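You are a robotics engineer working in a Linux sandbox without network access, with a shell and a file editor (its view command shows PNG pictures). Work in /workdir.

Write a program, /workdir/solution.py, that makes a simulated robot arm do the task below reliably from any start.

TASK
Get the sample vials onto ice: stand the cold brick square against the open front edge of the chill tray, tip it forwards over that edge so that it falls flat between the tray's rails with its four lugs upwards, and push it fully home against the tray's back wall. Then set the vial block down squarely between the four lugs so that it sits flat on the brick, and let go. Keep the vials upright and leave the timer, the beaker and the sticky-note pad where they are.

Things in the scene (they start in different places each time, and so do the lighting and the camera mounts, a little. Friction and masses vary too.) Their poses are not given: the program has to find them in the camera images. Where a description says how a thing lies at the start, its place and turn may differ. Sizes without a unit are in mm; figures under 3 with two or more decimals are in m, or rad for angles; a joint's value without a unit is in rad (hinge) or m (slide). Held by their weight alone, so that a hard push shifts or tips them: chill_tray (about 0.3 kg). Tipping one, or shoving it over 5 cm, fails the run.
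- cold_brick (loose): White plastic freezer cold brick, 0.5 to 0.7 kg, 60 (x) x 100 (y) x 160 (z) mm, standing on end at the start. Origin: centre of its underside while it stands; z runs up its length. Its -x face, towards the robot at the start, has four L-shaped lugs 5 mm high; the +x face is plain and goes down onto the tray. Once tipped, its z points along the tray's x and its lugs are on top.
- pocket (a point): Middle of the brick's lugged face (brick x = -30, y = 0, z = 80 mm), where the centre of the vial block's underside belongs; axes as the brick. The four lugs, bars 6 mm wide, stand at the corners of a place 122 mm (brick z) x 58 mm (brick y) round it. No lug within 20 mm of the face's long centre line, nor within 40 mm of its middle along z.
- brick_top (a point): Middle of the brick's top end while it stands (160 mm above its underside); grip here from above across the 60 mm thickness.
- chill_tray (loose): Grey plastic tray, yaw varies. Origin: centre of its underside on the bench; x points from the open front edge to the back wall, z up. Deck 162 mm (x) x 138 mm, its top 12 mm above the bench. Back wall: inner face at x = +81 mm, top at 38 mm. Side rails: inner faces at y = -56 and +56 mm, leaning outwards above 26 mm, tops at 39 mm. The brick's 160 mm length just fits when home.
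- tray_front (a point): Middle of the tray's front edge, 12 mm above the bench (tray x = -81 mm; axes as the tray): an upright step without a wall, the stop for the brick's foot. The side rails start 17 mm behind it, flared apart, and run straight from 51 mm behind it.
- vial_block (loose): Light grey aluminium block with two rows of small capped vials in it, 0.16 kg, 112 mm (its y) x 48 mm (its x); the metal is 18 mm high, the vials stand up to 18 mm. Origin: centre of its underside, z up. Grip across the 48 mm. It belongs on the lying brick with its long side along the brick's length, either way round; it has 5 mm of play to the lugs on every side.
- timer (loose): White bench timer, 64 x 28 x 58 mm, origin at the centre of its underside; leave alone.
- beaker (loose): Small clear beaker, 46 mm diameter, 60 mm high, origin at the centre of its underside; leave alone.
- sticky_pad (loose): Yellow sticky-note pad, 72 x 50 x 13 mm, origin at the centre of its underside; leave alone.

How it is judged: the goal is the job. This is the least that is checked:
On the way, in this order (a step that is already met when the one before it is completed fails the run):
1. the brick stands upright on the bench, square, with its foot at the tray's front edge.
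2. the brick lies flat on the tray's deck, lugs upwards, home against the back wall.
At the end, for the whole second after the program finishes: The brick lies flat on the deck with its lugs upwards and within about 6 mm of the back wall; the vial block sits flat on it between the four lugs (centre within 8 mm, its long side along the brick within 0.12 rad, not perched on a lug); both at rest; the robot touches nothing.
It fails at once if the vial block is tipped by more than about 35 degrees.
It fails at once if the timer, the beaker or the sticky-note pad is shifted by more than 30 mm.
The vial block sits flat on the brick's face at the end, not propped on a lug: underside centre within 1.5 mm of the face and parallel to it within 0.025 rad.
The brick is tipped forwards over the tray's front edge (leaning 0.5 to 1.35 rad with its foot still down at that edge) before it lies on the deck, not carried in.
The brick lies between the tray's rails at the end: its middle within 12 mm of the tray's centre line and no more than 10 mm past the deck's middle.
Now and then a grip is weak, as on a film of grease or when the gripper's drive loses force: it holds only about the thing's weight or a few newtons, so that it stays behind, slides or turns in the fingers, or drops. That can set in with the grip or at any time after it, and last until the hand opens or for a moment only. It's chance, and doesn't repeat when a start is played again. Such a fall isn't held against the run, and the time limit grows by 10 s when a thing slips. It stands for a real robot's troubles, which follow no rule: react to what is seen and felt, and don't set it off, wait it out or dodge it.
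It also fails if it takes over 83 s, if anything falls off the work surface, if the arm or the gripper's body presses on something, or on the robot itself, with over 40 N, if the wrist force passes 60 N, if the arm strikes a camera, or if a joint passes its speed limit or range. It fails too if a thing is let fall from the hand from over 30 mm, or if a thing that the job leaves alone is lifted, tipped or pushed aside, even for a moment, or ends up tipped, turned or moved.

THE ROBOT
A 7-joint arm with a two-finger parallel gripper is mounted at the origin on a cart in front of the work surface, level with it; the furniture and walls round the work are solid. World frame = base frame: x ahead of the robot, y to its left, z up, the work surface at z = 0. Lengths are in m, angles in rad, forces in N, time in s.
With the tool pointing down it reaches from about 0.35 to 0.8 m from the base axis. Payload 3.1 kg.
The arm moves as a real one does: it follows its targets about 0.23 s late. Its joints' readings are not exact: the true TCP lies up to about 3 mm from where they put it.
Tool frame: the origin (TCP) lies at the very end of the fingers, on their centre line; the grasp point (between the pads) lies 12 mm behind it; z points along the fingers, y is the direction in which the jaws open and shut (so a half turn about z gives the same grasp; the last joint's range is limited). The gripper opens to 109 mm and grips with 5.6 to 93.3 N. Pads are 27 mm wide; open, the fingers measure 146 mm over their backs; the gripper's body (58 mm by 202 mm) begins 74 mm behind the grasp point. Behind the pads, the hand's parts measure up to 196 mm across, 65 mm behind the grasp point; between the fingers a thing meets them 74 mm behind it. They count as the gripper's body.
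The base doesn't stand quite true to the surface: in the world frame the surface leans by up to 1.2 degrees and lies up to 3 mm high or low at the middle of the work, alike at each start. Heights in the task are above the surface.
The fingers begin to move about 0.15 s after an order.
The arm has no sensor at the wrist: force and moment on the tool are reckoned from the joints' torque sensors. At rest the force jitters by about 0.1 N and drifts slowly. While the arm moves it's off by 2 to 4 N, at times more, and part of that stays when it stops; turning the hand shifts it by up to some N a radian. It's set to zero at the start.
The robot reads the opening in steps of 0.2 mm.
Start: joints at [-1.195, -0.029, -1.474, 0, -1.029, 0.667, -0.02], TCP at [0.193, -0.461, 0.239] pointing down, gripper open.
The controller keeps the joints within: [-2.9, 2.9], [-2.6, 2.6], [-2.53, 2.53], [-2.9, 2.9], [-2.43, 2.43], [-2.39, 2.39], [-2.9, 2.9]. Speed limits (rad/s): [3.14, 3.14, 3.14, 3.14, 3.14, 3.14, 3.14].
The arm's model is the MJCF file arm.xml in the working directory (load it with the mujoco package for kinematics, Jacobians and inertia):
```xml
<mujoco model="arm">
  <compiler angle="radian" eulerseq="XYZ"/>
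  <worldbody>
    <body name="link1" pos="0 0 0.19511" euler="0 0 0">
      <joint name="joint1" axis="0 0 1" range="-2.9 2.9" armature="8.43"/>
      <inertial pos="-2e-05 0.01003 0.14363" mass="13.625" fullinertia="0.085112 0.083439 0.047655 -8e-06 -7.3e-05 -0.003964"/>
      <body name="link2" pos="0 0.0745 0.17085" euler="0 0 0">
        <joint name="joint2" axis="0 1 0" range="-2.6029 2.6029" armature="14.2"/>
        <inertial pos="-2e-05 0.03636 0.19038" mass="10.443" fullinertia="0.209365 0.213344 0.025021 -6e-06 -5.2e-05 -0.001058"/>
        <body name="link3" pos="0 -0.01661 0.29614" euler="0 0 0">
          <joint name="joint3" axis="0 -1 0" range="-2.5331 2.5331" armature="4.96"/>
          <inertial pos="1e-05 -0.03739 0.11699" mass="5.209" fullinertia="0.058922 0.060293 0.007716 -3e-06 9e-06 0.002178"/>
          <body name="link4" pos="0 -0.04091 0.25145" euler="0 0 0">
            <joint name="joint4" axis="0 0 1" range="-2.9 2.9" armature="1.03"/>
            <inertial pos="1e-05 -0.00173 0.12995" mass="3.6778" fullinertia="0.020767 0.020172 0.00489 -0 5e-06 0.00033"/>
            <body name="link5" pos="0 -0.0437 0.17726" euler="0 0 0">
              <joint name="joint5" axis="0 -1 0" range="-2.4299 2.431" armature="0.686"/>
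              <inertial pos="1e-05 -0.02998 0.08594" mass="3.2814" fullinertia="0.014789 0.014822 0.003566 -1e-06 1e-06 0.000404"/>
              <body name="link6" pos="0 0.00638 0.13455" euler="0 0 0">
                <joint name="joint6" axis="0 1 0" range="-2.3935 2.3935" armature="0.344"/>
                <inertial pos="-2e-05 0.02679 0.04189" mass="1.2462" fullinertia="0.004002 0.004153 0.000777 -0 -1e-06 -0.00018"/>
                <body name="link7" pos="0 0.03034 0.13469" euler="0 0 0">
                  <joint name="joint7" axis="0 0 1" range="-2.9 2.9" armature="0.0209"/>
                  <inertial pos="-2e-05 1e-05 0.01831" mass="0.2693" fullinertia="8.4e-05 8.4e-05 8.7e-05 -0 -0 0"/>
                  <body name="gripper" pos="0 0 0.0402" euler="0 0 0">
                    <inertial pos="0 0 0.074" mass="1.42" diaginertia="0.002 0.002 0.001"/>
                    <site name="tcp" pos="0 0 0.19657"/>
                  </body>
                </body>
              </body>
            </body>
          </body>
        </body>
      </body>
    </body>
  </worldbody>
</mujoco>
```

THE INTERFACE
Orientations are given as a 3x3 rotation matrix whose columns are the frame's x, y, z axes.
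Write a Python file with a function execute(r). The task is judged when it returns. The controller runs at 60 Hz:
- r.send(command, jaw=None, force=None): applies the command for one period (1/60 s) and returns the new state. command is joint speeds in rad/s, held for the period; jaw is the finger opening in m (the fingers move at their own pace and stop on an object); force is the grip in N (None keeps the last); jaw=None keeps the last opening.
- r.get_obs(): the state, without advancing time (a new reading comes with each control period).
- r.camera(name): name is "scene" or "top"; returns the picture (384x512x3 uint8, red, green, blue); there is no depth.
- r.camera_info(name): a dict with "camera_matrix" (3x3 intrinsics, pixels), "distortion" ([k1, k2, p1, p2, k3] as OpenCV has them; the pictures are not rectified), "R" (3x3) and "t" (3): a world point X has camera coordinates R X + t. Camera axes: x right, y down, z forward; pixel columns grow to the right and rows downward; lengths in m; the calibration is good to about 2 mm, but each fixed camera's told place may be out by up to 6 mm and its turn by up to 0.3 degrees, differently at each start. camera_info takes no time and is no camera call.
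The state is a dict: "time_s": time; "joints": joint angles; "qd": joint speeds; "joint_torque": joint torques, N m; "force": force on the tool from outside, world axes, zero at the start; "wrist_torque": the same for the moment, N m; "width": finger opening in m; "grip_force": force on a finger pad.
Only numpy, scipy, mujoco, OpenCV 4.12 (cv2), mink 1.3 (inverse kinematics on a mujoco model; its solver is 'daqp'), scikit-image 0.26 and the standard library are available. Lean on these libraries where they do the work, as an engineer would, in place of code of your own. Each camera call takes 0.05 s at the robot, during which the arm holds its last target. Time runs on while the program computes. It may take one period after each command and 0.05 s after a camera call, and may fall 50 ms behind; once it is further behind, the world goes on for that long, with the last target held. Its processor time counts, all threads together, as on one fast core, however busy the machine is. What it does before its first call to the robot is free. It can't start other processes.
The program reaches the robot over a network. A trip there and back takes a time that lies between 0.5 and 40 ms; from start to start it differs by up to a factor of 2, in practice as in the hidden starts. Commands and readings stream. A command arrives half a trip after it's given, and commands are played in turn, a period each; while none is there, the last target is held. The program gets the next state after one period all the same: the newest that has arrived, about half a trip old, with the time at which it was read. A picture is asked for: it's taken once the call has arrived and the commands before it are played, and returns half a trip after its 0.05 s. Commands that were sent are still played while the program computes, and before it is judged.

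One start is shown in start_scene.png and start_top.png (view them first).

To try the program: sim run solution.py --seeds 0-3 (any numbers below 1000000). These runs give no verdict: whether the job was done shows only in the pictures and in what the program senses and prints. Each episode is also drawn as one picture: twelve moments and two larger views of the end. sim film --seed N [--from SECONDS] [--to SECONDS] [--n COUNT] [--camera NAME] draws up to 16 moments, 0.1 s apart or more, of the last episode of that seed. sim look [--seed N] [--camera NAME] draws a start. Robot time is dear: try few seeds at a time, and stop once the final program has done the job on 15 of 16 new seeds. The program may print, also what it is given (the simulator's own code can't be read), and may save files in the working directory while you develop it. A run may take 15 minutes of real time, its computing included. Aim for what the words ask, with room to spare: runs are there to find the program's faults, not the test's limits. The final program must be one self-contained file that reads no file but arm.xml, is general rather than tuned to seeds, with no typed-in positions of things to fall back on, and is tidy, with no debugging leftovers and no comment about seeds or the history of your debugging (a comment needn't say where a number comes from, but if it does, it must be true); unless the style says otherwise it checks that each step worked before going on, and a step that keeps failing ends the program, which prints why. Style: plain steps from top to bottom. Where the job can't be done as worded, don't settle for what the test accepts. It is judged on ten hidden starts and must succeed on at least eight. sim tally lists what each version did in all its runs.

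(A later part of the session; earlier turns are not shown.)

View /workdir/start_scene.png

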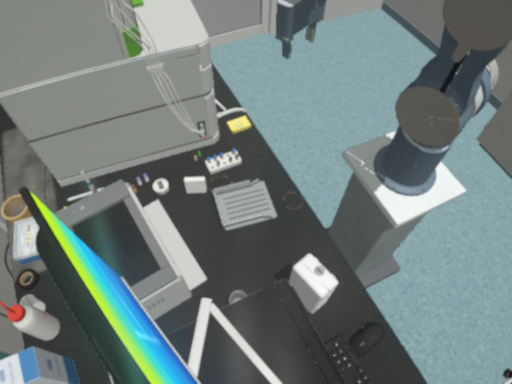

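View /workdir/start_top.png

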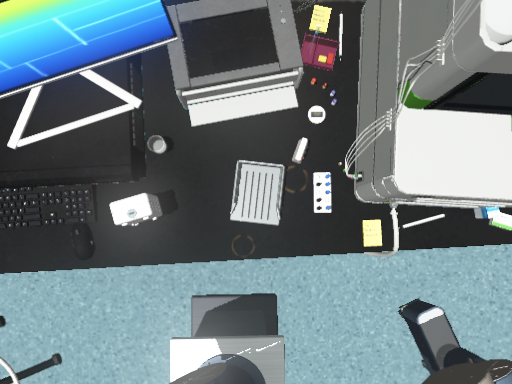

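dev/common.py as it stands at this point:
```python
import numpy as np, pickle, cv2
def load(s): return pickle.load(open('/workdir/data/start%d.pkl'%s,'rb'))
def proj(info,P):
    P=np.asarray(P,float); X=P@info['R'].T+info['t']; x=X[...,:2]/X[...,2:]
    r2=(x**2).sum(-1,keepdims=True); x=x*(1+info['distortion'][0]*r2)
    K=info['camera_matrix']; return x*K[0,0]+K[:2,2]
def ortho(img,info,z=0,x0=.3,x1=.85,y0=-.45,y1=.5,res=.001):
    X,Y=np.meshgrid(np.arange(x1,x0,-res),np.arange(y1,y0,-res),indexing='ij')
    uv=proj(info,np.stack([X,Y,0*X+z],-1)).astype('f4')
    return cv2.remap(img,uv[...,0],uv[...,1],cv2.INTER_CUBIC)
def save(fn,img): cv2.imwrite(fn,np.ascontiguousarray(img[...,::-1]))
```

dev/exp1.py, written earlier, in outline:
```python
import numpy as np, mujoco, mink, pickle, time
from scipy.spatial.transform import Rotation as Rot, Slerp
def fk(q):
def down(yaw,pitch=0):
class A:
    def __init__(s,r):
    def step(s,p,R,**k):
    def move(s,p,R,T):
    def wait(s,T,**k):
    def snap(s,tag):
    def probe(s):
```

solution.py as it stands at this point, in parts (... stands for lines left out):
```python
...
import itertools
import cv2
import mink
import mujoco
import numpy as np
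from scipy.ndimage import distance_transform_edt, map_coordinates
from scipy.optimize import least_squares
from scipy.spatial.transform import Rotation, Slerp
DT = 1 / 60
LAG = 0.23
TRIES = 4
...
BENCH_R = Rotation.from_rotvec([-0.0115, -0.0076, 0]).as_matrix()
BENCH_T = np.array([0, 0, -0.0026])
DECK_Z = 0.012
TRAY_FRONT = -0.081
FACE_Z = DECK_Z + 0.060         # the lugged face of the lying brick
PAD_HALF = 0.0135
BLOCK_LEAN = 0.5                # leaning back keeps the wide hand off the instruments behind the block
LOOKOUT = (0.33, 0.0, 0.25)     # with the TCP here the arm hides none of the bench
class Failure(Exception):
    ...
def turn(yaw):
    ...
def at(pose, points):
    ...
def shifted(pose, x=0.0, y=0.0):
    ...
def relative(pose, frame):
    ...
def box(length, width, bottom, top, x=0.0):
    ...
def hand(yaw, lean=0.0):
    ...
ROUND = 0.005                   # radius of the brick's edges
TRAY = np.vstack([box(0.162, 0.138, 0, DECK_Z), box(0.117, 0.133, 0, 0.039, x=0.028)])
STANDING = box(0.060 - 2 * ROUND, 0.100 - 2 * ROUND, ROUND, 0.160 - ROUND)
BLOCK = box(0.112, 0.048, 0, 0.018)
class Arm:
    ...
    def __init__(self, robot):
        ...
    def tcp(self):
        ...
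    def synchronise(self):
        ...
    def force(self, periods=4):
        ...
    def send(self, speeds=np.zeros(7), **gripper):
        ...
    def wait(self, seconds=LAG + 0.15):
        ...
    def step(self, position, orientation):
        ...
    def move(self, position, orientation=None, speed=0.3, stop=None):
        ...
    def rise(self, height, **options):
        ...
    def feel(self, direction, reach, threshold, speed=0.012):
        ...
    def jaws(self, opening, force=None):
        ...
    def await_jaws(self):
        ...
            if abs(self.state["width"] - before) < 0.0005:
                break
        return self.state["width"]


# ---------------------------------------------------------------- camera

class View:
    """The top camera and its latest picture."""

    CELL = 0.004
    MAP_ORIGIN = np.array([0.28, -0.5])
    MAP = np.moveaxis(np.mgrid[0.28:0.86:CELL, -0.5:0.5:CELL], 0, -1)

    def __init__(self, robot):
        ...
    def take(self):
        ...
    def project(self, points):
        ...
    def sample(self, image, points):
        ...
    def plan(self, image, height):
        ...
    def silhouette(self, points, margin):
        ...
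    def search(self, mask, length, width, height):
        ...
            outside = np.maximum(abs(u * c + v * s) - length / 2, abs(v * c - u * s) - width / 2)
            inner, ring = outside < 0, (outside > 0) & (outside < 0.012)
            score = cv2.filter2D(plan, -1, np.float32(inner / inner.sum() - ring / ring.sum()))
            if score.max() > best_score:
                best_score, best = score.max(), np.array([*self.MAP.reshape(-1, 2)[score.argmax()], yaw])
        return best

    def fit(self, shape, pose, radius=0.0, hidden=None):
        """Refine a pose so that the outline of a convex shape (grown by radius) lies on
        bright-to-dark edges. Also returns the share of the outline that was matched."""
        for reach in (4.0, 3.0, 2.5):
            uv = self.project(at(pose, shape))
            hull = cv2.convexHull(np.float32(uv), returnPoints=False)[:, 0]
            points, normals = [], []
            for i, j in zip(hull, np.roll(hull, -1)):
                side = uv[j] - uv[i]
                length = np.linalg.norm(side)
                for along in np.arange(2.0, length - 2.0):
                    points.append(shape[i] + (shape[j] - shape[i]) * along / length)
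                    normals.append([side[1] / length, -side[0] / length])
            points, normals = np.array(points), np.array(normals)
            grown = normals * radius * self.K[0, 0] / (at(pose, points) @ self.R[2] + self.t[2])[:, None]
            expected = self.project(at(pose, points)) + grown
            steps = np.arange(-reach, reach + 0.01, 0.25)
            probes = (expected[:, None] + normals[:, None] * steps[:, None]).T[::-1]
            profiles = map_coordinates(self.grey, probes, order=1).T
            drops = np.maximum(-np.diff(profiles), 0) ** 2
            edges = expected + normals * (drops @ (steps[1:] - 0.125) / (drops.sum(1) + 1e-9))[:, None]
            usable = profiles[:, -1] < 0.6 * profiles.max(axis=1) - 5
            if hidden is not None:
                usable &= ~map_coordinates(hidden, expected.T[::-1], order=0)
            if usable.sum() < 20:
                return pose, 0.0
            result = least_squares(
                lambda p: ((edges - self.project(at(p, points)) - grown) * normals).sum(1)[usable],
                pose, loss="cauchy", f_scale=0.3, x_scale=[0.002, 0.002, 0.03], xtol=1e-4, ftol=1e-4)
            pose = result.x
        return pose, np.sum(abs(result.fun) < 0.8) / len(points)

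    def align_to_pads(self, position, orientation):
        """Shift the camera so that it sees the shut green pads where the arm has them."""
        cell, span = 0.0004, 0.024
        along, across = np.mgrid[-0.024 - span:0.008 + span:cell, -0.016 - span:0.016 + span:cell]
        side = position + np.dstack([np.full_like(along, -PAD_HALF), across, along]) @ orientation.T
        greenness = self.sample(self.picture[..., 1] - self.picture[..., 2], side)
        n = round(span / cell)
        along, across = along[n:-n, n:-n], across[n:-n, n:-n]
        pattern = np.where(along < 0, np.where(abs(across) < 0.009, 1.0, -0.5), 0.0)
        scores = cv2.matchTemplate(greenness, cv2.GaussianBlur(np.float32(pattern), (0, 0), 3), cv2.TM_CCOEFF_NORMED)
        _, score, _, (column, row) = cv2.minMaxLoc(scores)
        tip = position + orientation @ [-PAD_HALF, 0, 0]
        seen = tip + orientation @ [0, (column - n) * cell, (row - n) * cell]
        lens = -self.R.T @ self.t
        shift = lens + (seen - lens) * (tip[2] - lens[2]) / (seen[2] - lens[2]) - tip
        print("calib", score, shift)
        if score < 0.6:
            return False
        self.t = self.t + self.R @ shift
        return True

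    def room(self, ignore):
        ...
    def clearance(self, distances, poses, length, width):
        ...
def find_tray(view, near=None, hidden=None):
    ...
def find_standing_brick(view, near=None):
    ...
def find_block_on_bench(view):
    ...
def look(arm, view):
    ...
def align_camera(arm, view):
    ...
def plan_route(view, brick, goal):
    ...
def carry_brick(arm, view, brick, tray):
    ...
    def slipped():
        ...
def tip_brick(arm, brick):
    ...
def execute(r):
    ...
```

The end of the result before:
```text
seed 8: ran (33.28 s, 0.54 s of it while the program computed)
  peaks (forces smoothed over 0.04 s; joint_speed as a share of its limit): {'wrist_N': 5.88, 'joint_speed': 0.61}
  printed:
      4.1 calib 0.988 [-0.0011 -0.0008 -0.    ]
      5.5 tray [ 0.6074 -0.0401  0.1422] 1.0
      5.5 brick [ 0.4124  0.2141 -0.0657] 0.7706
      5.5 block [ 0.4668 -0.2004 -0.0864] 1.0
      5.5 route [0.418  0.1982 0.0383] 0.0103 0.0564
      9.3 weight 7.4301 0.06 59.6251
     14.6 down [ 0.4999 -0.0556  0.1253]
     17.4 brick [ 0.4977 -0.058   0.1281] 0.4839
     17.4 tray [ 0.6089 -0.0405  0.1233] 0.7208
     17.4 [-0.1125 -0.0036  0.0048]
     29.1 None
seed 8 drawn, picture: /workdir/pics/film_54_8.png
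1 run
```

```bash
cd /workdir; cat > dev/show.py <<'E'
import sys; from common import *
def show(s,idx):
    d=pickle.load(open('/workdir/data/run%d.pkl'%s,'rb')); T=[i for i in d['im'] if i[0]=='top']; S=[i for i in d['im'] if i[0]=='scene']
    return d,T,S
E
cd dev; python - <<'E'
from show import *
sys.path.insert(0,'..'); import os; os.chdir('..')
from exp1 import fk
d,T,S=show(8,0)
a=[cv2.resize(i[1][135:245,195:285],None,fx=7,fy=7,interpolation=cv2.INTER_CUBIC) for i in T[-3:]]
b=[cv2.resize(i[1][140:250,200:290],None,fx=7,fy=7,interpolation=cv2.INTER_CUBIC) for i in S[-3:]]
save('pics/z.png',np.vstack([np.hstack(a),np.hstack(b)]))
np.set_printoptions(precision=1,suppress=True,linewidth=200)
for o,k in d['log'][::6]:
    if 12.5<o['time_s']<15.5 or 18.5<o['time_s']<21.5 or 26<o['time_s']<30: print('%.2f'%o['time_s'],fk(o['joints'])[0]*1000,o['force'])
J=np.array([o['joints'] for o,k in d['log']]); print(J.min(0),J.max(0))
E
cd ..; sim film --seed 8 --from 19.8 --to 21.4 --n 16 --camera scene
```

View /workdir/pics/z.png

```text
picture: /workdir/pics/part_0_8.png
Traceback (most recent call last):
  File "<stdin>", line 3, in <module>
ModuleNotFoundError: No module named 'exp1'
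```

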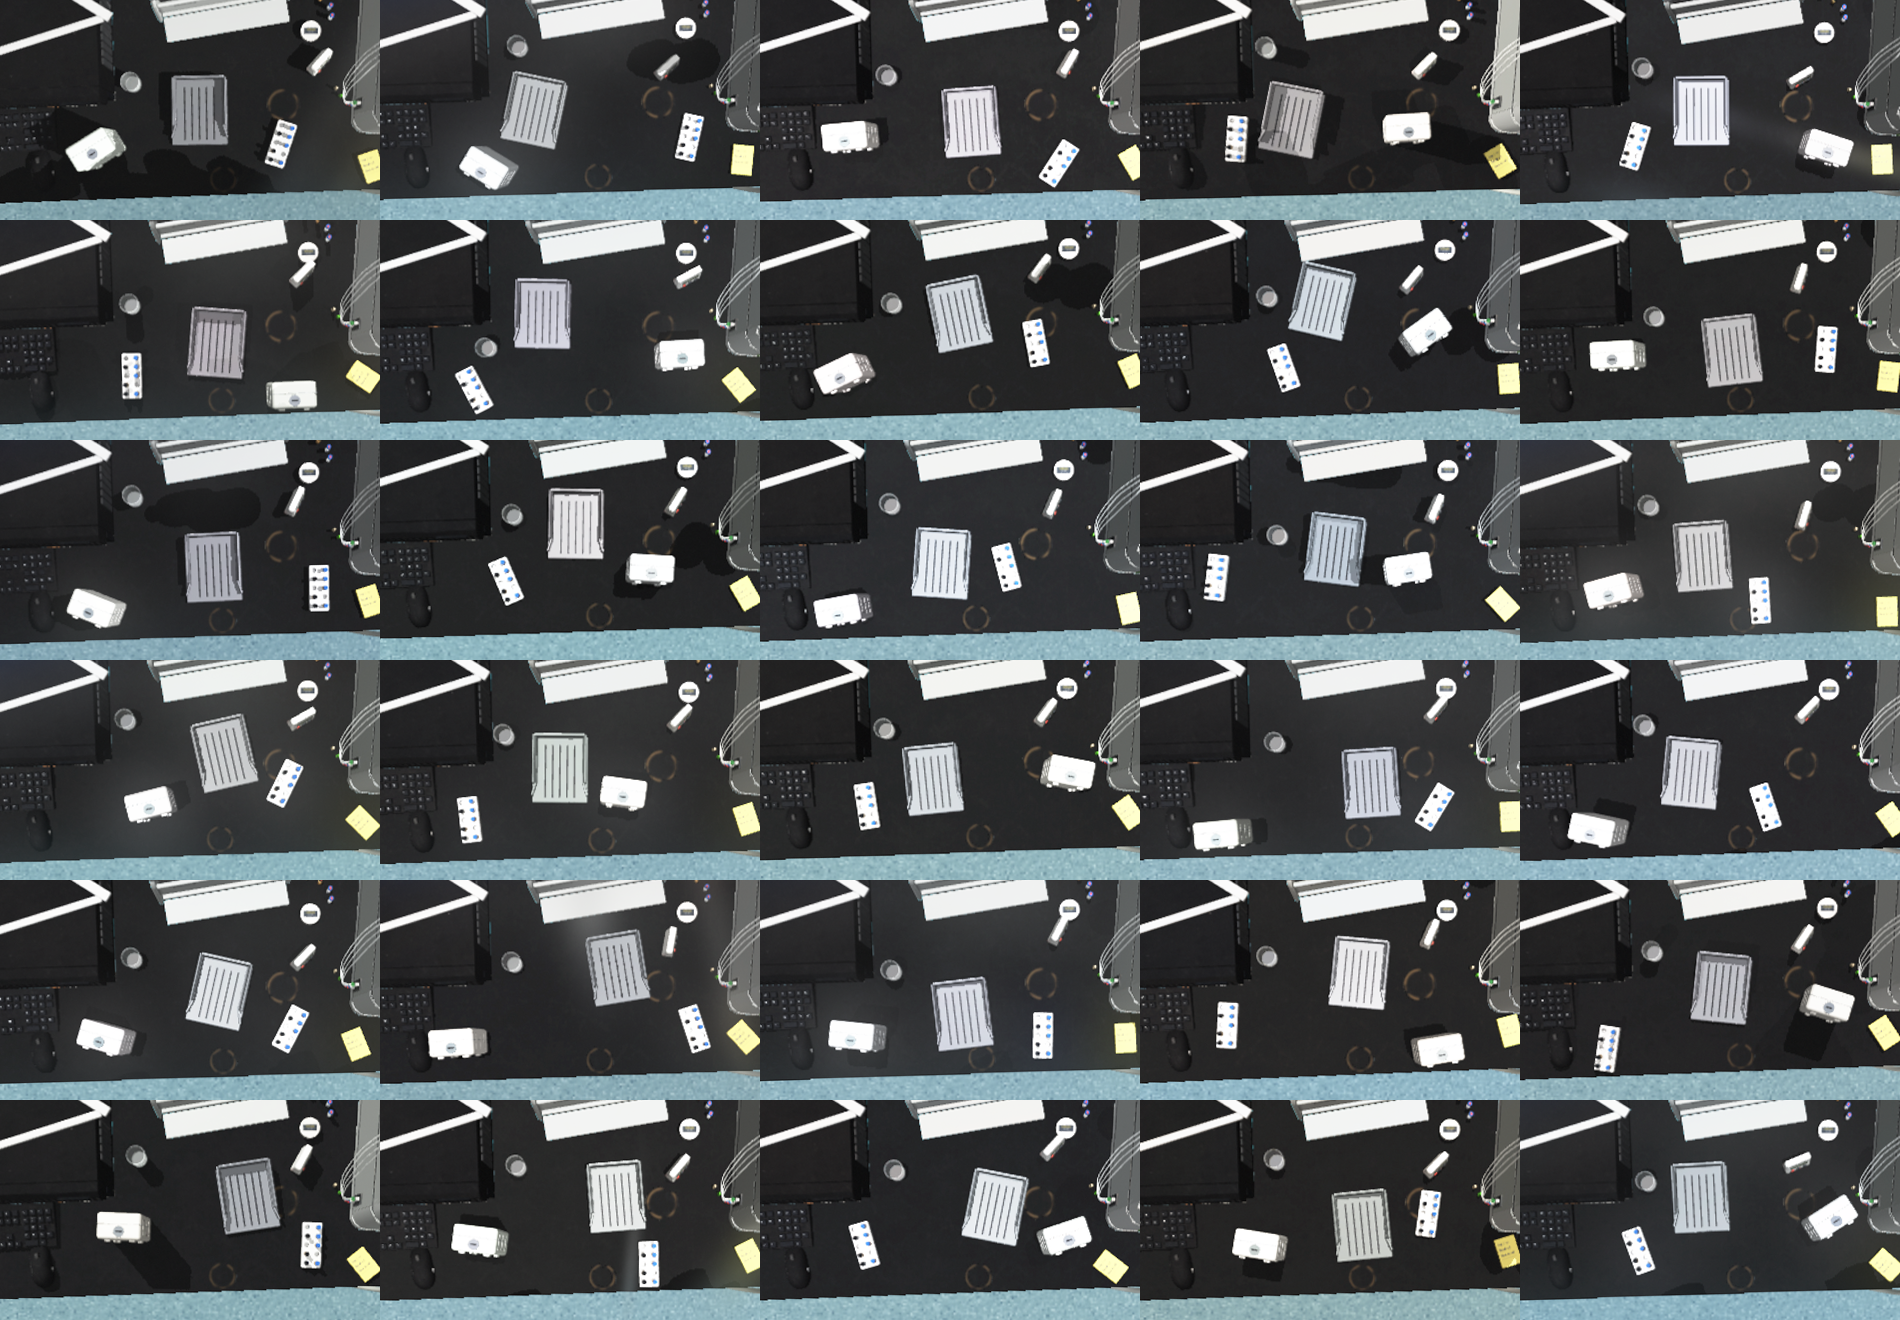

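```bash
cd /workdir; export PYTHONPATH=/workdir:/workdir/dev; python - <<'E'
from show import *
from exp1 import fk
d,T,S=show(8,0)
a=[cv2.resize(i[1][135:245,195:285],None,fx=7,fy=7,interpolation=cv2.INTER_CUBIC) for i in T[-3:]]
b=[cv2.resize(i[1][140:250,200:290],None,fx=7,fy=7,interpolation=cv2.INTER_CUBIC) for i in S[-3:]]
save('pics/z.png',np.vstack([np.hstack(a),np.hstack(b)]))
np.set_printoptions(precision=1,suppress=True,linewidth=200)
for o,k in d['log'][::6]:
    if 12.5<o['time_s']<15.5 or 18.5<o['time_s']<21.5 or 26<o['time_s']<30: print('%.2f'%o['time_s'],fk(o['joints'])[0]*1000,o['force'])
J=np.array([o['joints'] for o,k in d['log']]); print(J.min(0),J.max(0))
E
```

View /workdir/pics/z.png

View /workdir/pics/part_0_8.png

```text
Traceback (most recent call last):
  File "<stdin>", line 1, in <module>
  File "/workdir/dev/show.py", line 1, in <module>
    import sys; from common import *
                ^^^^^^^^^^^^^^^^^^^^
  File "/workdir/dev/common.py", line 1, in <module>
    import numpy as np, pickle, cv2
ModuleNotFoundError: No module named 'cv2'
```

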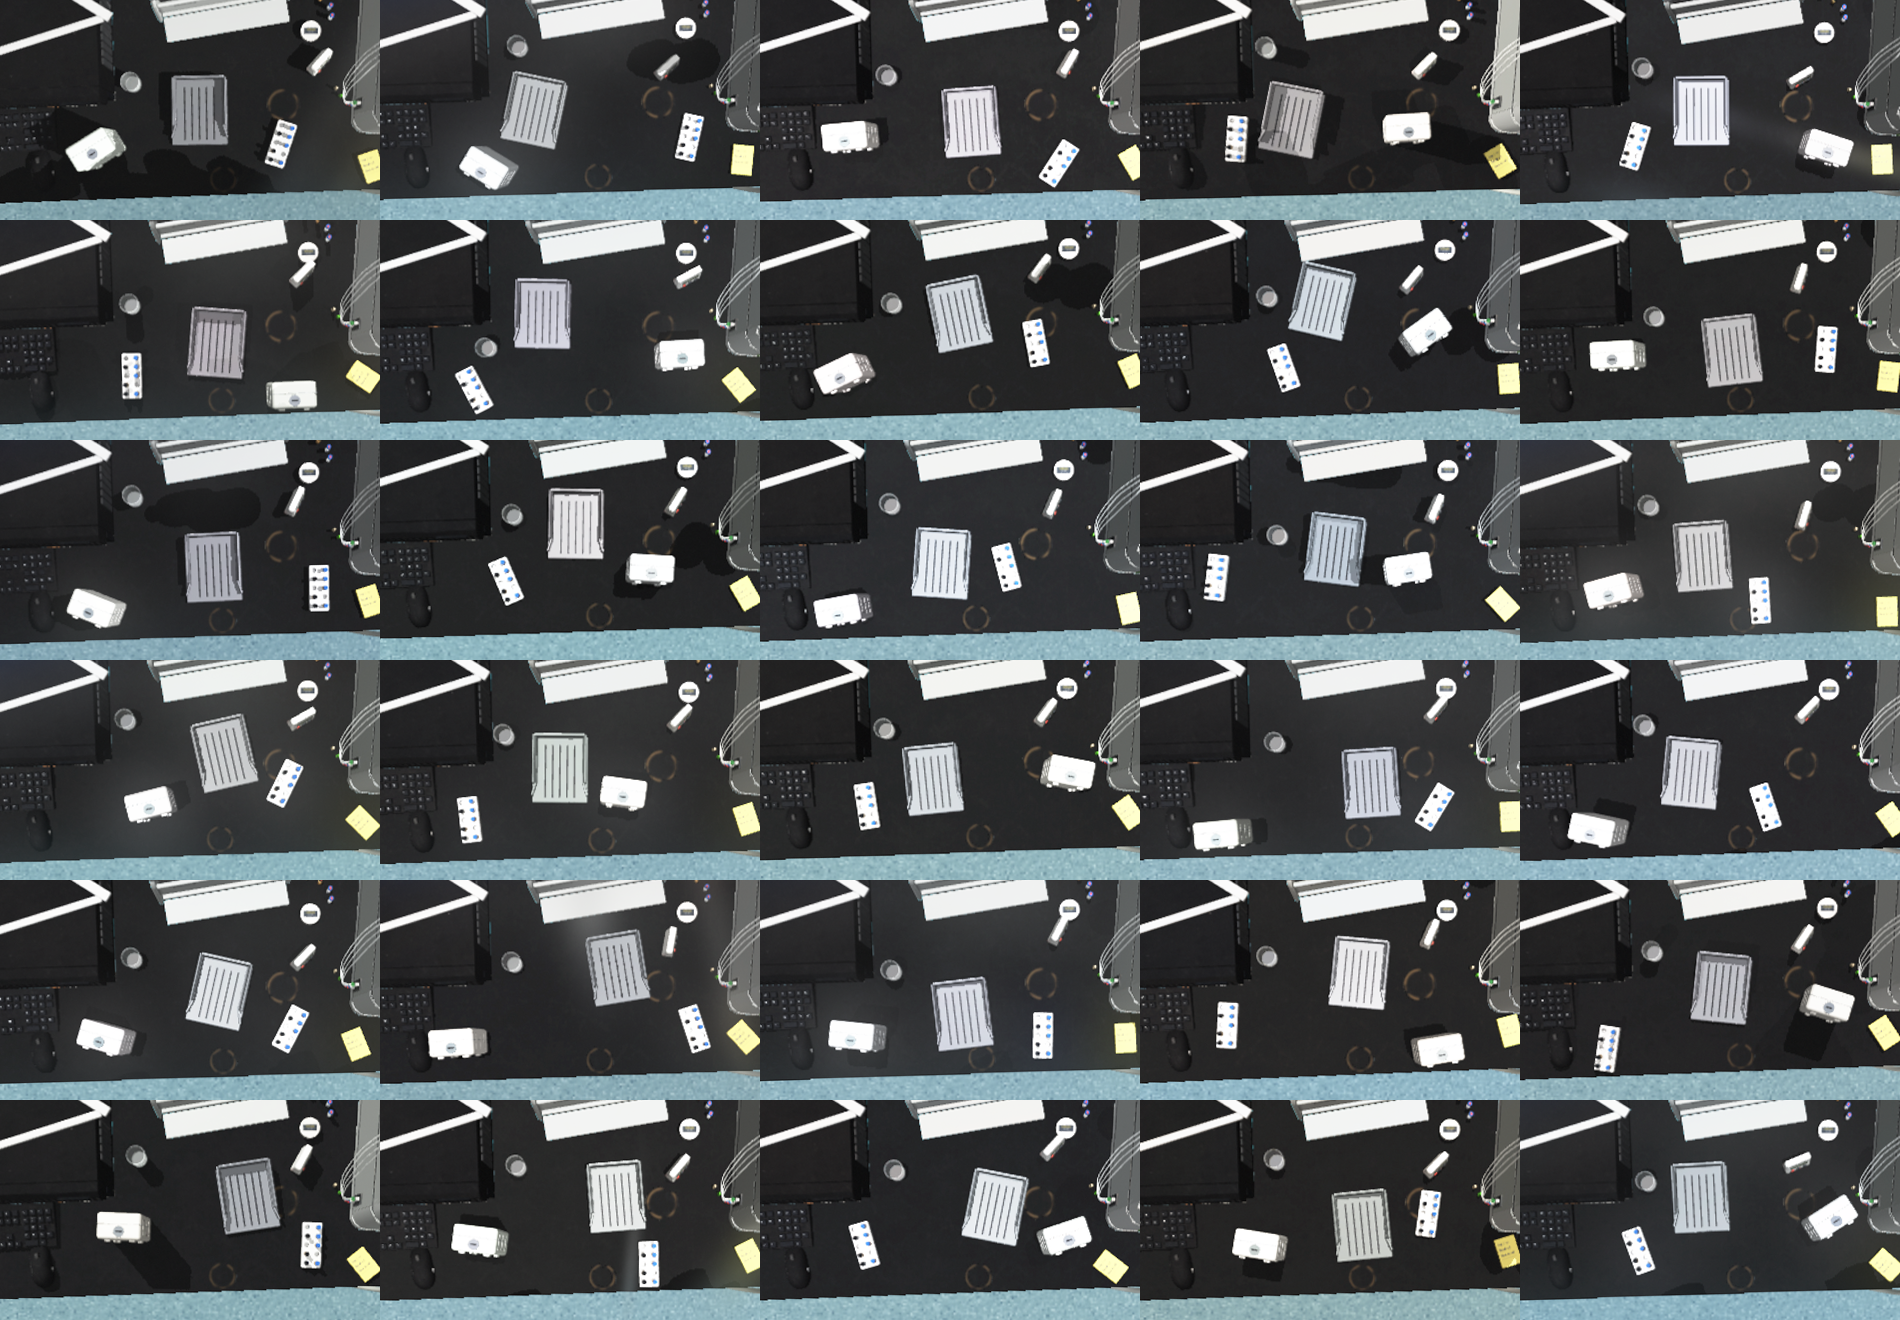

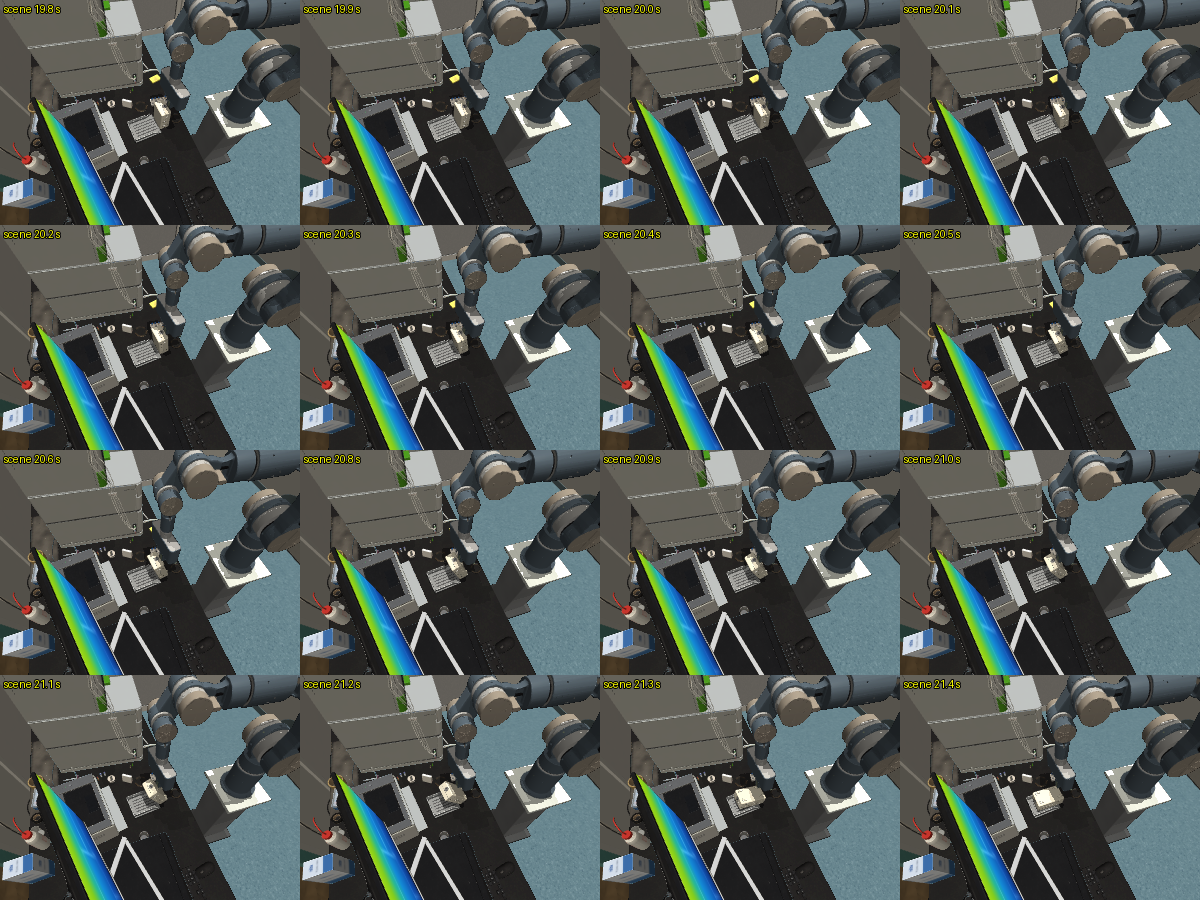

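```bash
cd /workdir; export PYTHONPATH=$PYTHONPATH:/workdir:/workdir/dev; python - <<'E'
from show import *
from exp1 import fk
d,T,S=show(8,0)
a=[cv2.resize(i[1][135:245,195:285],None,fx=7,fy=7,interpolation=cv2.INTER_CUBIC) for i in T[-3:]]
b=[cv2.resize(i[1][140:250,200:290],None,fx=7,fy=7,interpolation=cv2.INTER_CUBIC) for i in S[-3:]]
save('pics/z3.png',np.vstack([np.hstack(a),np.hstack(b)]))
np.set_printoptions(precision=1,suppress=True,linewidth=200)
for o,k in d['log'][::6]:
    if 12.5<o['time_s']<15.5 or 18.5<o['time_s']<21.5 or 26<o['time_s']<30: print('%.2f'%o['time_s'],fk(o['joints'])[0]*1000,o['force'])
J=np.array([o['joints'] for o,k in d['log']]); print(J.min(0),J.max(0))
E
```

View /workdir/pics/z3.png

```text
12.51 [481.2 -49.6 131.7] [ 4.   4.3 -5.7]
12.61 [482.  -52.8 131.8] [ 4.3  4.8 -5.5]
12.71 [482.5 -54.5 131.9] [ 4.6  5.  -5.8]
12.81 [483.  -55.2 132. ] [ 4.5  5.2 -5.8]
12.91 [484.2 -55.4 132. ] [ 4.   6.1 -5.9]
13.01 [486.  -55.6 132. ] [ 4.6  5.2 -5.9]
13.11 [488.1 -55.8 132. ] [ 3.6  5.5 -6.5]
13.21 [490.6 -55.5 131.9] [ 4.1  5.8 -7. ]
13.31 [493.1 -54.9 131.9] [ 4.9  5.2 -6.2]
13.41 [494.4 -54.4 131.7] [ 3.2  4.6 -5.6]
13.51 [496.2 -54.  131.6] [ 3.7  4.6 -5.7]
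13.61 [497.3 -53.9 131.8] [ 3.5  5.  -5.4]
13.71 [497.7 -53.9 131.9] [ 3.2  5.3 -5.7]
13.81 [497.9 -53.9 131.9] [ 3.2  6.2 -5.2]
13.91 [498.1 -53.9 131.7] [ 3.2  6.1 -5.3]
14.01 [498.2 -53.9 131.2] [ 3.   6.  -5.5]
14.11 [498.9 -54.  130.2] [ 3.2  6.1 -5.1]
14.21 [498.9 -53.9 128.7] [ 3.8  5.4 -5.9]
14.31 [498.8 -53.9 127.3] [ 4.1  5.2 -5.6]
14.41 [499.  -54.1 127.1] [3.9 4.3 2.9]
14.51 [499.  -54.1 127.1] [3.8 4.5 3.9]
14.61 [499.  -54.1 127.1] [3.8 4.8 4.8]
14.71 [499.  -54.1 127. ] [3.8 4.6 5.6]
14.81 [499.8 -54.  126.5] [ 5.2  5.6 -0.8]
14.91 [499.3 -54.  126.1] [ 4.2  5.8 -2. ]
15.01 [499.3 -54.  126.2] [ 3.8  5.8 -1.2]
15.11 [499.2 -54.  126.1] [ 3.9  5.3 -1.1]
15.21 [499.3 -54.  126.2] [ 4.   5.3 -0.4]
15.31 [499.1 -54.  126.1] [ 3.7  5.3 -0.4]
15.41 [497.2 -53.7 126.9] [ 5.   5.5 -2.5]
18.51 [426.  -58.8 201.2] [ 4.6  1.1 -0.6]
18.61 [430.7 -61.8 198.9] [ 4.1  1.6 -0. ]
18.71 [434.1 -62.9 195.9] [3.7 1.6 0.7]
18.81 [436.3 -63.4 187.3] [3.9 0.5 0.3]
18.91 [435.3 -63.3 174.1] [ 3.4  0.2 -1.2]
19.01 [434.7 -63.4 162. ] [ 3.8  1.4 -0.4]
19.11 [434.5 -63.6 154.3] [ 3.   1.  -0.7]
19.21 [435.7 -63.8 151.5] [ 3.1  1.5 -0.5]
19.31 [437.3 -64.1 150.5] [3.6 1.6 0. ]
19.41 [437.9 -64.2 149. ] [3.1 1.4 0.3]
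19.51 [440.9 -64.  148.7] [3.9 1.8 0. ]
19.61 [444.  -63.5 148.9] [ 3.6  2.3 -0.3]
19.71 [447.6 -62.8 148.8] [ 2.4  1.9 -0.2]
19.81 [451.9 -62.1 148.7] [ 3.7  1.6 -1.2]
19.91 [456.5 -61.4 148.7] [1.9 0.9 1.1]
20.01 [460.9 -60.6 148.7] [0.7 0.9 0.5]
20.11 [467.5 -59.9 148.8] [2.2 0.8 1.5]
20.21 [473.6 -59.1 148.8] [2.8 1.2 0.8]
20.31 [479.8 -58.3 148.8] [2.7 0.3 0.9]
20.41 [486.1 -57.5 148.8] [ 2.8 -0.1 -0. ]
20.51 [492.1 -56.7 148.8] [2.1 0.2 0.6]
20.61 [497.9 -55.9 148.8] [ 3.1  2.1 -0.6]
20.71 [503.3 -55.2 148.8] [ 3.2  2.  -0.5]
20.81 [508.3 -54.5 148.9] [3.1 1.2 0. ]
20.91 [512.7 -53.9 148.9] [3.8 1.5 0.3]
21.01 [516.5 -53.4 148.9] [3.  0.8 0.4]
21.11 [519.6 -53.  149. ] [ 3.3  0.9 -0.1]
21.21 [522.  -52.7 149. ] [ 3.4  0.2 -1. ]
21.31 [523.5 -52.4 149.1] [ 3.5  0.6 -0.9]
21.41 [524.3 -52.3 149.1] [ 3.8  1.  -0.9]
26.01 [459.6 -58.9  35.7] [3.  0.5 0.3]
26.11 [461.5 -58.4  35.7] [ 2.5  0.7 -0. ]
26.21 [463.5 -58.   35.7] [ 3.5  1.1 -0.7]
26.31 [465.4 -57.7  35.8] [ 4.5  1.5 -0.5]
26.41 [467.4 -57.4  35.8] [4.4 1.5 0.1]
26.51 [469.4 -57.1  35.8] [ 4.4  1.7 -0.3]
26.61 [471.3 -56.9  35.8] [ 3.8  0.8 -1.3]
26.71 [473.3 -56.6  35.8] [ 3.5  1.1 -0.7]
26.81 [475.3 -56.4  35.8] [ 2.5  2.1 -0.7]
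26.91 [477.3 -56.1  35.8] [ 2.7  1.7 -0.5]
27.01 [479.3 -55.9  35.9] [ 2.9  1.  -0.4]
27.11 [481.3 -55.6  35.9] [ 2.9  0.5 -0.1]
27.21 [483.2 -55.4  35.9] [ 3.6  1.4 -0.6]
27.31 [485.2 -55.1  35.9] [ 3.3  2.1 -1.2]
27.41 [487.2 -54.9  35.9] [ 3.7  0.8 -0.2]
27.51 [489.2 -54.6  35.9] [ 4.2  1.7 -0.1]
27.61 [491.2 -54.4  35.9] [ 3.8  1.1 -0.7]
27.71 [493.2 -54.1  35.9] [ 3.1  1.1 -0.5]
27.81 [495.1 -53.9  35.9] [ 3.4  1.5 -1. ]
27.91 [497.1 -53.6  35.9] [3.6 0.8 0.3]
28.01 [497.9 -53.6  35.9] [0.8 0.8 1.6]
28.11 [500.2 -53.3  35.8] [1.7 0.9 0.2]
28.21 [502.6 -53.1  35.8] [1.5 0.5 0.7]
28.31 [504.6 -52.8  35.9] [ 1.9  1.1 -0.1]
28.41 [506.8 -52.6  35.9] [ 1.6  1.3 -0.3]
28.51 [508.9 -52.3  35.9] [ 2.2  0.5 -0.9]
28.61 [510.9 -52.1  35.9] [ 1.6  1.  -0.8]
28.71 [512.9 -51.8  35.9] [ 2.3  1.6 -1.5]
28.81 [514.9 -51.6  35.9] [ 1.9  0.5 -2.3]
28.91 [516.9 -51.3  36. ] [ 2.   1.  -1.7]
29.01 [518.9 -51.1  36. ] [ 2.7  0.8 -1.5]
29.11 [520. -51.  36.] [ 2.6  0.5 -1.4]
29.21 [520.4 -50.9  36. ] [ 2.3  0.5 -1.6]
29.31 [520.6 -50.9  36.1] [ 2.1  0.6 -1.5]
29.41 [520.8 -50.9  36.2] [ 2.4  0.6 -1.9]
29.51 [520.8 -50.9  36.2] [ 1.9  0.5 -1.9]
29.61 [520.8 -50.9  36.2] [ 2.1  0.4 -1.8]
29.71 [520.8 -50.9  36.2] [ 4.   0.5 -0.9]
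29.81 [516.2 -50.9  36.3] [ 4.3  0.  -1. ]
29.91 [507.8 -51.9  36.2] [3.4 1.3 0.5]
[-1.2 -0.8 -2.4 -0.  -1.3 -0.3 -1.8] [ 0.5  0.2 -1.5  0.1 -0.8  0.7 -0. ]
```

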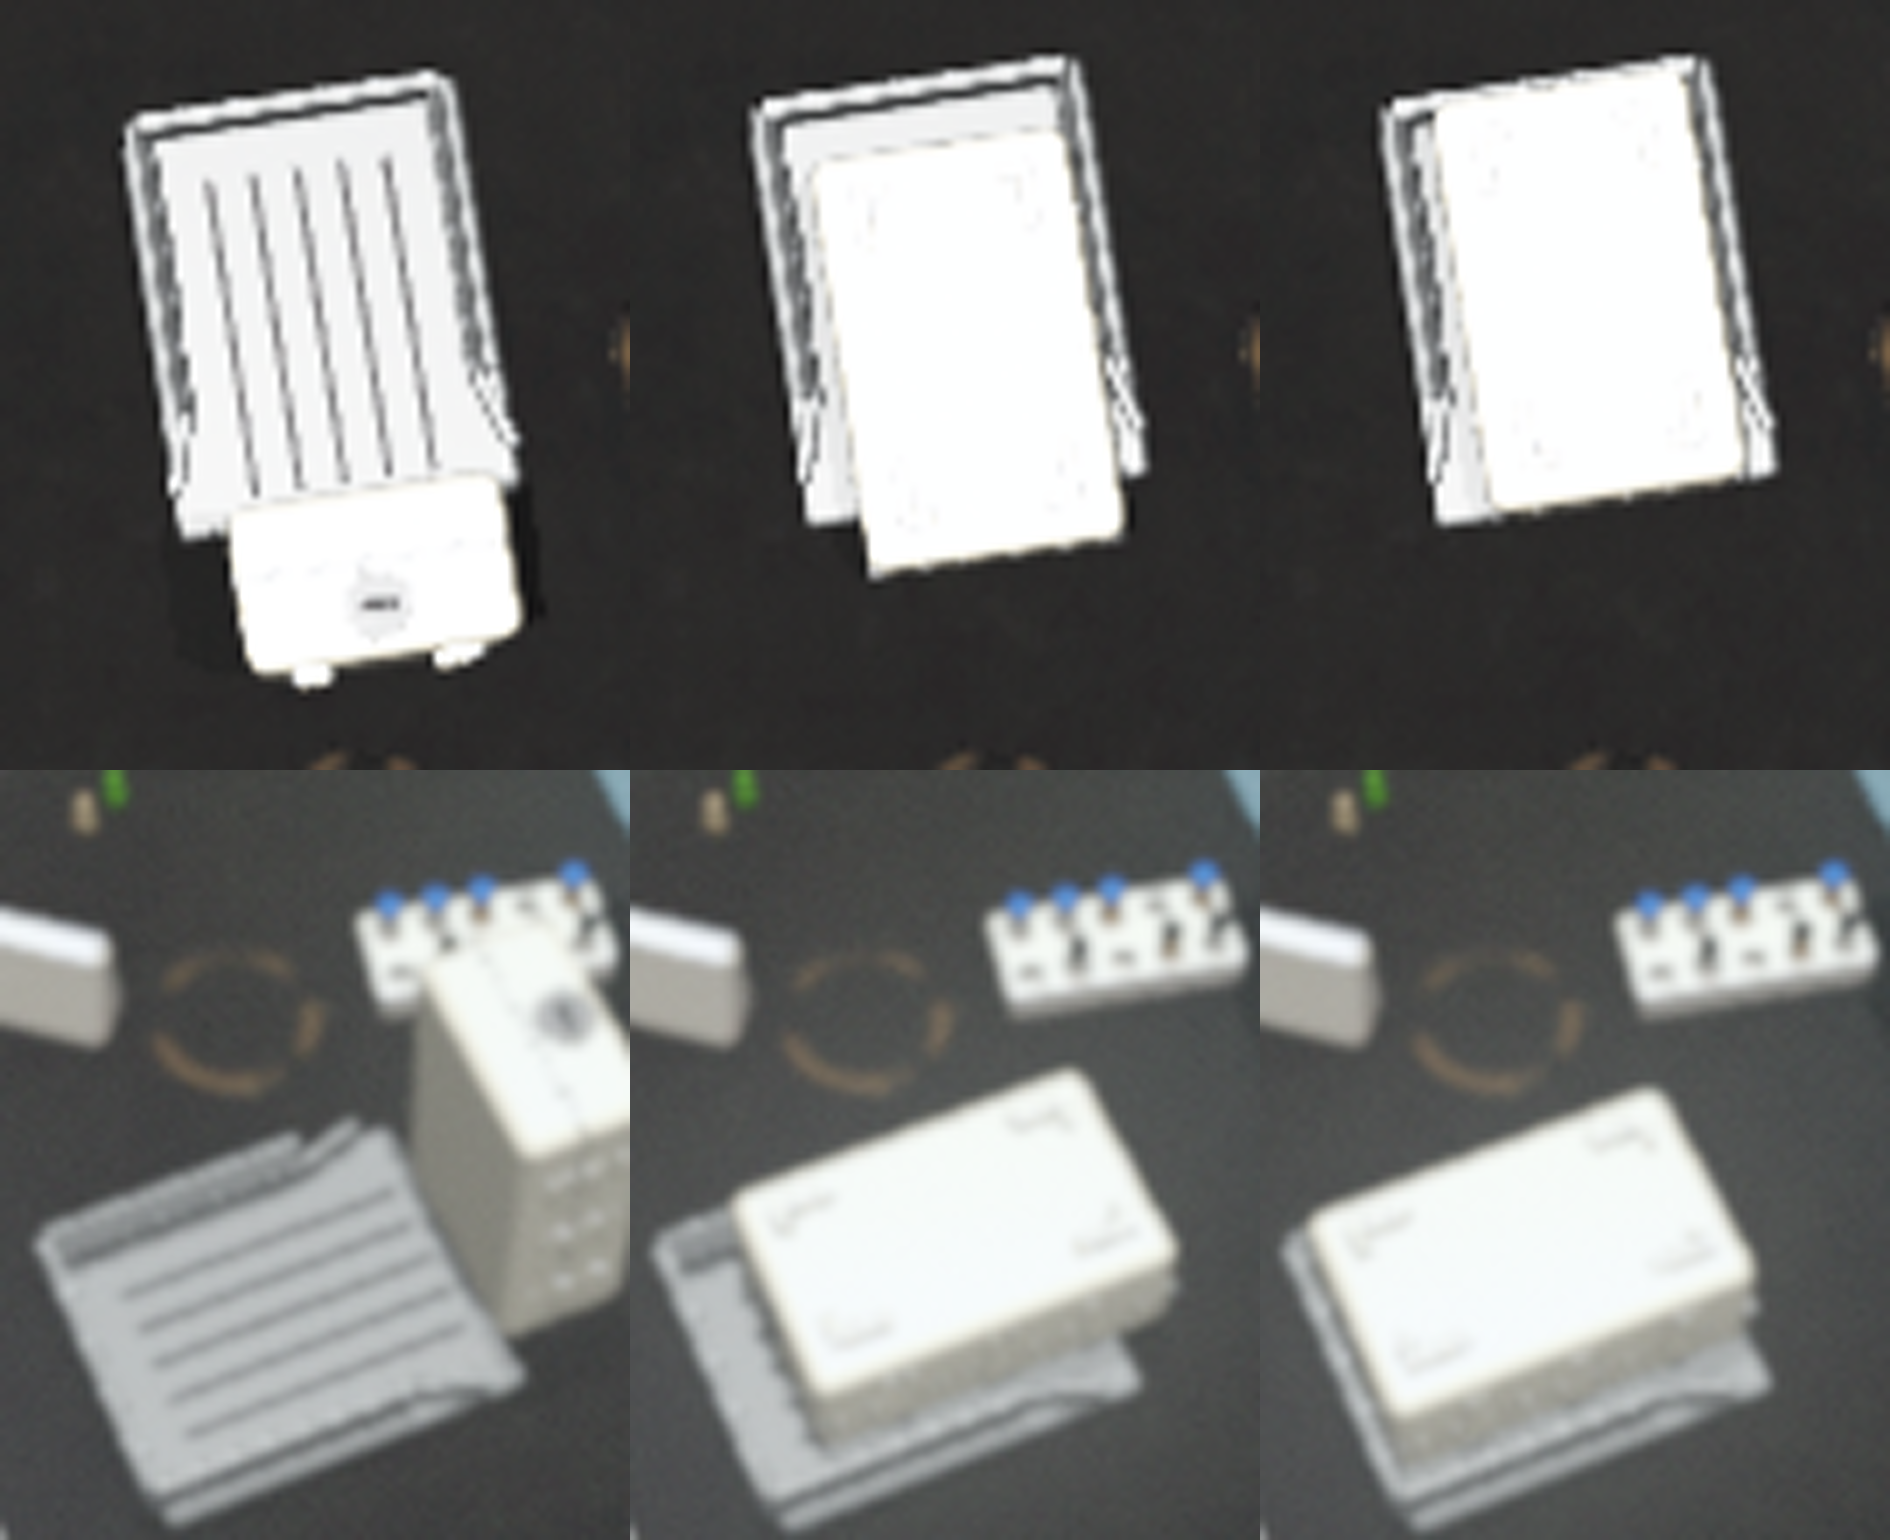

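```bash
cd /workdir; export PYTHONPATH=$PYTHONPATH:/workdir:/workdir/dev; python - <<'E'
s=open('solution.py').read()
a=s.index('    def fit(self'); b=s.index('    def align_to_pads')
s=s[:a]+'''    def fit(self, shape, pose, edge_finder, hidden=None):
        """Refine a pose so that the outline of a convex shape lies on the picture's edges.
        Also returns the share of the outline that was matched."""
        for reach in (4.0, 3.0, 2.5):
            uv = self.project(at(pose, shape))
            hull = cv2.convexHull(np.float32(uv), returnPoints=False)[:, 0]
            points, normals = [], []
            for i, j in zip(hull, np.roll(hull, -1)):
                side = uv[j] - uv[i]
                length = np.linalg.norm(side)
                for along in np.arange(2.5, length - 2.5):
                    points.append(shape[i] + (shape[j] - shape[i]) * along / length)
                    normals.append([side[1] / length, -side[0] / length])
            points, normals = np.array(points), np.array(normals)
            expected = self.project(at(pose, points))
            steps = np.arange(-reach, reach + 0.01, 0.25)
            probes = expected[:, None] + normals[:, None] * steps[:, None]
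            index, usable = edge_finder(map_coordinates(self.grey, probes.T[::-1], order=1).T)
            edges = expected + normals * (0.25 * index - reach)[:, None]
            if hidden is not None:
                usable &= ~map_coordinates(hidden, expected.T[::-1], order=0)
            if usable.sum() < 20:
                return pose, 0.0
            result = least_squares(
                lambda p: ((edges - self.project(at(p, points))) * normals).sum(1)[usable],
                pose, loss="cauchy", f_scale=0.5, x_scale=[0.002, 0.002, 0.03], xtol=1e-4, ftol=1e-4)
            pose = result.x
        return pose, np.sum(abs(result.fun) < 0.8) / len(points)

'''+s[b:]
s=s.replace('''class View:
''','''def edge_to_bench(profiles):
    """Where each outward brightness profile drops to the dark bench, and whether it does."""
    drops = np.maximum(-np.diff(profiles), 0) ** 2
    index = drops @ (np.arange(drops.shape[1]) + 0.5) / (drops.sum(1) + 1e-9)
    return index, profiles[:, -1] < 0.6 * profiles.max(axis=1) - 5


def edge_of_face(profiles):
    """Where each outward profile first drops from an evenly lit face, and whether it does."""
    samples = np.arange(profiles.shape[1])
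    level = profiles[:, :3].mean(axis=1, keepdims=True)
    darker = profiles < level - 10
    slope = np.where(samples <= darker.argmax(axis=1)[:, None] + 6, profiles, np.inf)
    low = slope.min(axis=1, keepdims=True)
    share = np.clip((profiles - low) / (level - low + 1e-9), 0, 1)
    index = (share * (samples <= slope.argmin(axis=1)[:, None])).sum(axis=1) - 0.5
    return index, darker.any(axis=1) & (np.ptp(profiles[:, :3], axis=1) < 10) & (level[:, 0] > 120)


class View:
''')
open('solution.py','w').write(s)
E
cat > dev/t3.py <<'E'
from common import *
import solution as S
np.set_printoptions(precision=2,suppress=True,linewidth=200)
class F:
    def __init__(s,d): s.d=d
    def camera(s,n): return s.d[n][0]
    def camera_info(s,n): return s.d[n+'_info']
R=[]
for s in range(50):
    v=S.View(F(load(s))); v.take()
    p=v.search(np.clip((v.grey - 130) / 80, 0, 1) * v.neutral, 0.060, 0.100, 0.160)
    row=[]
    for shape,e in ((S.box(.057,.097,.003,.157),S.edge_to_bench),(S.box(.058,.098,.157,.157),S.edge_of_face)):
        q,m=v.fit(shape,p,e)
        u,w=np.mgrid[-.02:-.004:.0004,-.012:.012:.0004]
        g=v.sample(v.grey,S.at(q,np.dstack([u,w,0*u+.16]))); k=np.maximum(np.median(g)-15-g,0)
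        row+=[(k*u).sum()/k.sum()*1000,(k*w).sum()/k.sum()*1000,q[2]*100,m]
    R.append([p[1]]+row); print(s,np.array(R[-1]))
R=np.array(R)
for m in (R[:,0]>0,R[:,0]<0): print(R[m].mean(0),R[m].std(0))
E
python dev/t3.py
```

```text
0 [ -0.28 -11.05  -0.6    9.02   0.89 -12.1   -0.98   9.66   0.88]
1 [ -0.17 -12.4   -0.08  28.94   0.87 -11.99   0.68  30.61   0.86]
2 [ -0.14 -12.65  -0.3  -17.13   0.8  -11.83  -1.67 -17.36   0.93]
3 [ -0.2  -12.76   1.91  -9.66   0.81 -11.9    1.06  -9.55   0.91]
4 [  0.27 -10.21   0.11  -2.3    0.8  -12.31   0.64  -2.4    0.92]
5 [  0.21 -11.2    0.71 -50.8    0.81 -12.     1.22 -53.14   0.9 ]
6 [  0.26 -10.72  -0.64 -16.48   0.81 -12.25   0.24 -15.51   0.93]
7 [ -0.3  -13.26  -0.46   4.04   0.56 -12.39  -0.53   4.27   0.88]
8 [  0.21 -10.35  -1.01  -8.63   0.85 -11.89  -0.38  -8.86   0.95]
9 [  0.23 -12.97  -0.38  17.93   0.8  -12.32   0.38  18.52   0.98]
10 [  0.21 -10.49  -0.07 -18.72   0.86 -11.72   0.78 -19.2    0.85]
11 [  0.21 -11.71  -0.16 -52.96   0.86 -12.29  -1.29 -54.24   0.86]
12 [ -0.15 -13.12  -0.12 -16.61   0.86 -12.1   -0.64 -16.68   1.  ]
13 [ -0.14 -12.99   0.92 -32.4    0.7  -12.12   0.46 -32.54   0.94]
14 [ -0.23 -11.54   0.29  35.03   0.83 -11.22  -0.06  33.92   0.88]
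15 [  0.26 -12.66  -0.44   9.34   0.68 -12.24   0.94   9.57   0.92]
16 [ -0.28 -12.6    1.08  12.7    0.78 -12.58   0.12  11.54   0.94]
17 [  0.28 -12.58   0.46  32.88   0.8  -11.91   1.    34.03   0.94]
18 [  0.22 -12.18   0.04  12.66   0.81 -11.56   0.16  12.95   0.95]
19 [  0.26 -12.55  -0.73 -11.25   0.76 -11.87   0.24 -11.18   0.91]
20 [  0.24 -11.48   0.33  55.54   0.76  -9.39   1.67  56.6    0.94]
21 [  0.21 -12.24  -0.36 -54.25   0.82 -12.56   0.43 -54.55   0.91]
22 [  0.25 -12.15  -1.53  10.7    0.81 -11.52  -0.46  10.24   0.92]
23 [ -0.15 -13.03  -1.32   6.08   0.9  -12.34  -2.57   6.45   0.92]
24 [ -0.25 -13.1   -0.18 -31.99   0.86 -12.15  -0.81 -31.81   1.  ]
25 [ -0.21 -12.4   -0.37   4.75   0.99 -13.8   -0.1    5.13   0.92]
26 [ -0.23 -12.33   0.04   4.78   0.82 -11.48  -0.38   5.36   0.87]
27 [  0.27 -12.23   0.33  43.6    0.81 -11.68   1.22  44.67   0.93]
28 [ -0.2  -12.81  -0.19  62.77   0.74 -12.33  -0.24  62.49   0.93]
29 [  0.24 -12.41  -0.4    4.78   0.79 -11.98   0.31   5.46   0.93]
30 [  0.24 -11.29   1.49 -34.83   0.9  -12.66   2.04 -37.52   0.92]
31 [ -0.16 -13.35   1.5   -6.     0.68 -12.34   0.29  -5.93   0.98]
32 [  0.27 -12.64  -1.25  17.82   0.66 -11.98   0.45  18.17   0.94]
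33 [ -0.16 -13.01   1.2   15.19   0.62 -11.96   0.34  15.2    0.92]
34 [  0.24 -12.69   0.32  25.75   0.8  -12.13   1.02  26.74   0.95]
35 [  0.11 -12.83  -0.64  25.18   0.85 -11.67  -0.68  25.2    0.93]
36 [ -0.1  -13.43  -0.04 -13.98   0.78 -12.35  -0.6  -14.13   0.96]
37 [ -0.25 -12.8   -0.12 -19.23   0.86 -11.77  -0.79 -19.5    0.98]
38 [  0.27 -12.46  -0.61   9.22   0.74 -11.88   0.04   9.65   1.  ]
39 [  0.28  -9.88   0.69 -17.16   0.71 -11.67   1.1  -21.47   0.92]
40 [  0.21 -10.08   0.2  -26.91   0.86 -11.82   0.38 -28.08   0.93]
41 [  0.28 -12.78   0.33   5.85   0.64 -12.2    0.88   6.59   0.93]
42 [  0.24 -12.96  -0.48  -9.99   0.69 -12.38   0.08 -10.04   0.97]
43 [ -0.23  -9.57   0.45  16.95   0.84 -11.66   0.2   16.68   0.94]
44 [ -0.25 -12.76  -0.19 -30.12   0.85 -12.64   0.8  -30.02   0.94]
45 [  0.18 -13.16  -0.96  -4.07   0.89 -13.01  -1.7   -4.34   0.95]
46 [  0.23 -12.44  -0.56 -13.32   0.69 -11.75   0.38 -12.57   0.85]
47 [ -0.24 -12.8    0.88  32.16   0.68 -11.91   0.43  32.15   0.94]
48 [  0.18 -13.12   0.16 -16.37   0.68 -12.6    0.63 -16.39   0.94]
49 [ -0.26 -11.61   0.75  58.27   0.87 -11.47   0.03  57.     0.9 ]
[  0.23 -11.94  -0.18  -2.39   0.78 -11.97   0.42  -2.54   0.93] [ 0.04  1.    0.65 26.92  0.07  0.61  0.8  27.71  0.03]
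[ -0.21 -12.52   0.23   5.16   0.8  -12.11  -0.23   5.13   0.93] [ 0.05  0.87  0.75 26.07  0.1   0.51  0.82 25.94  0.04]
```

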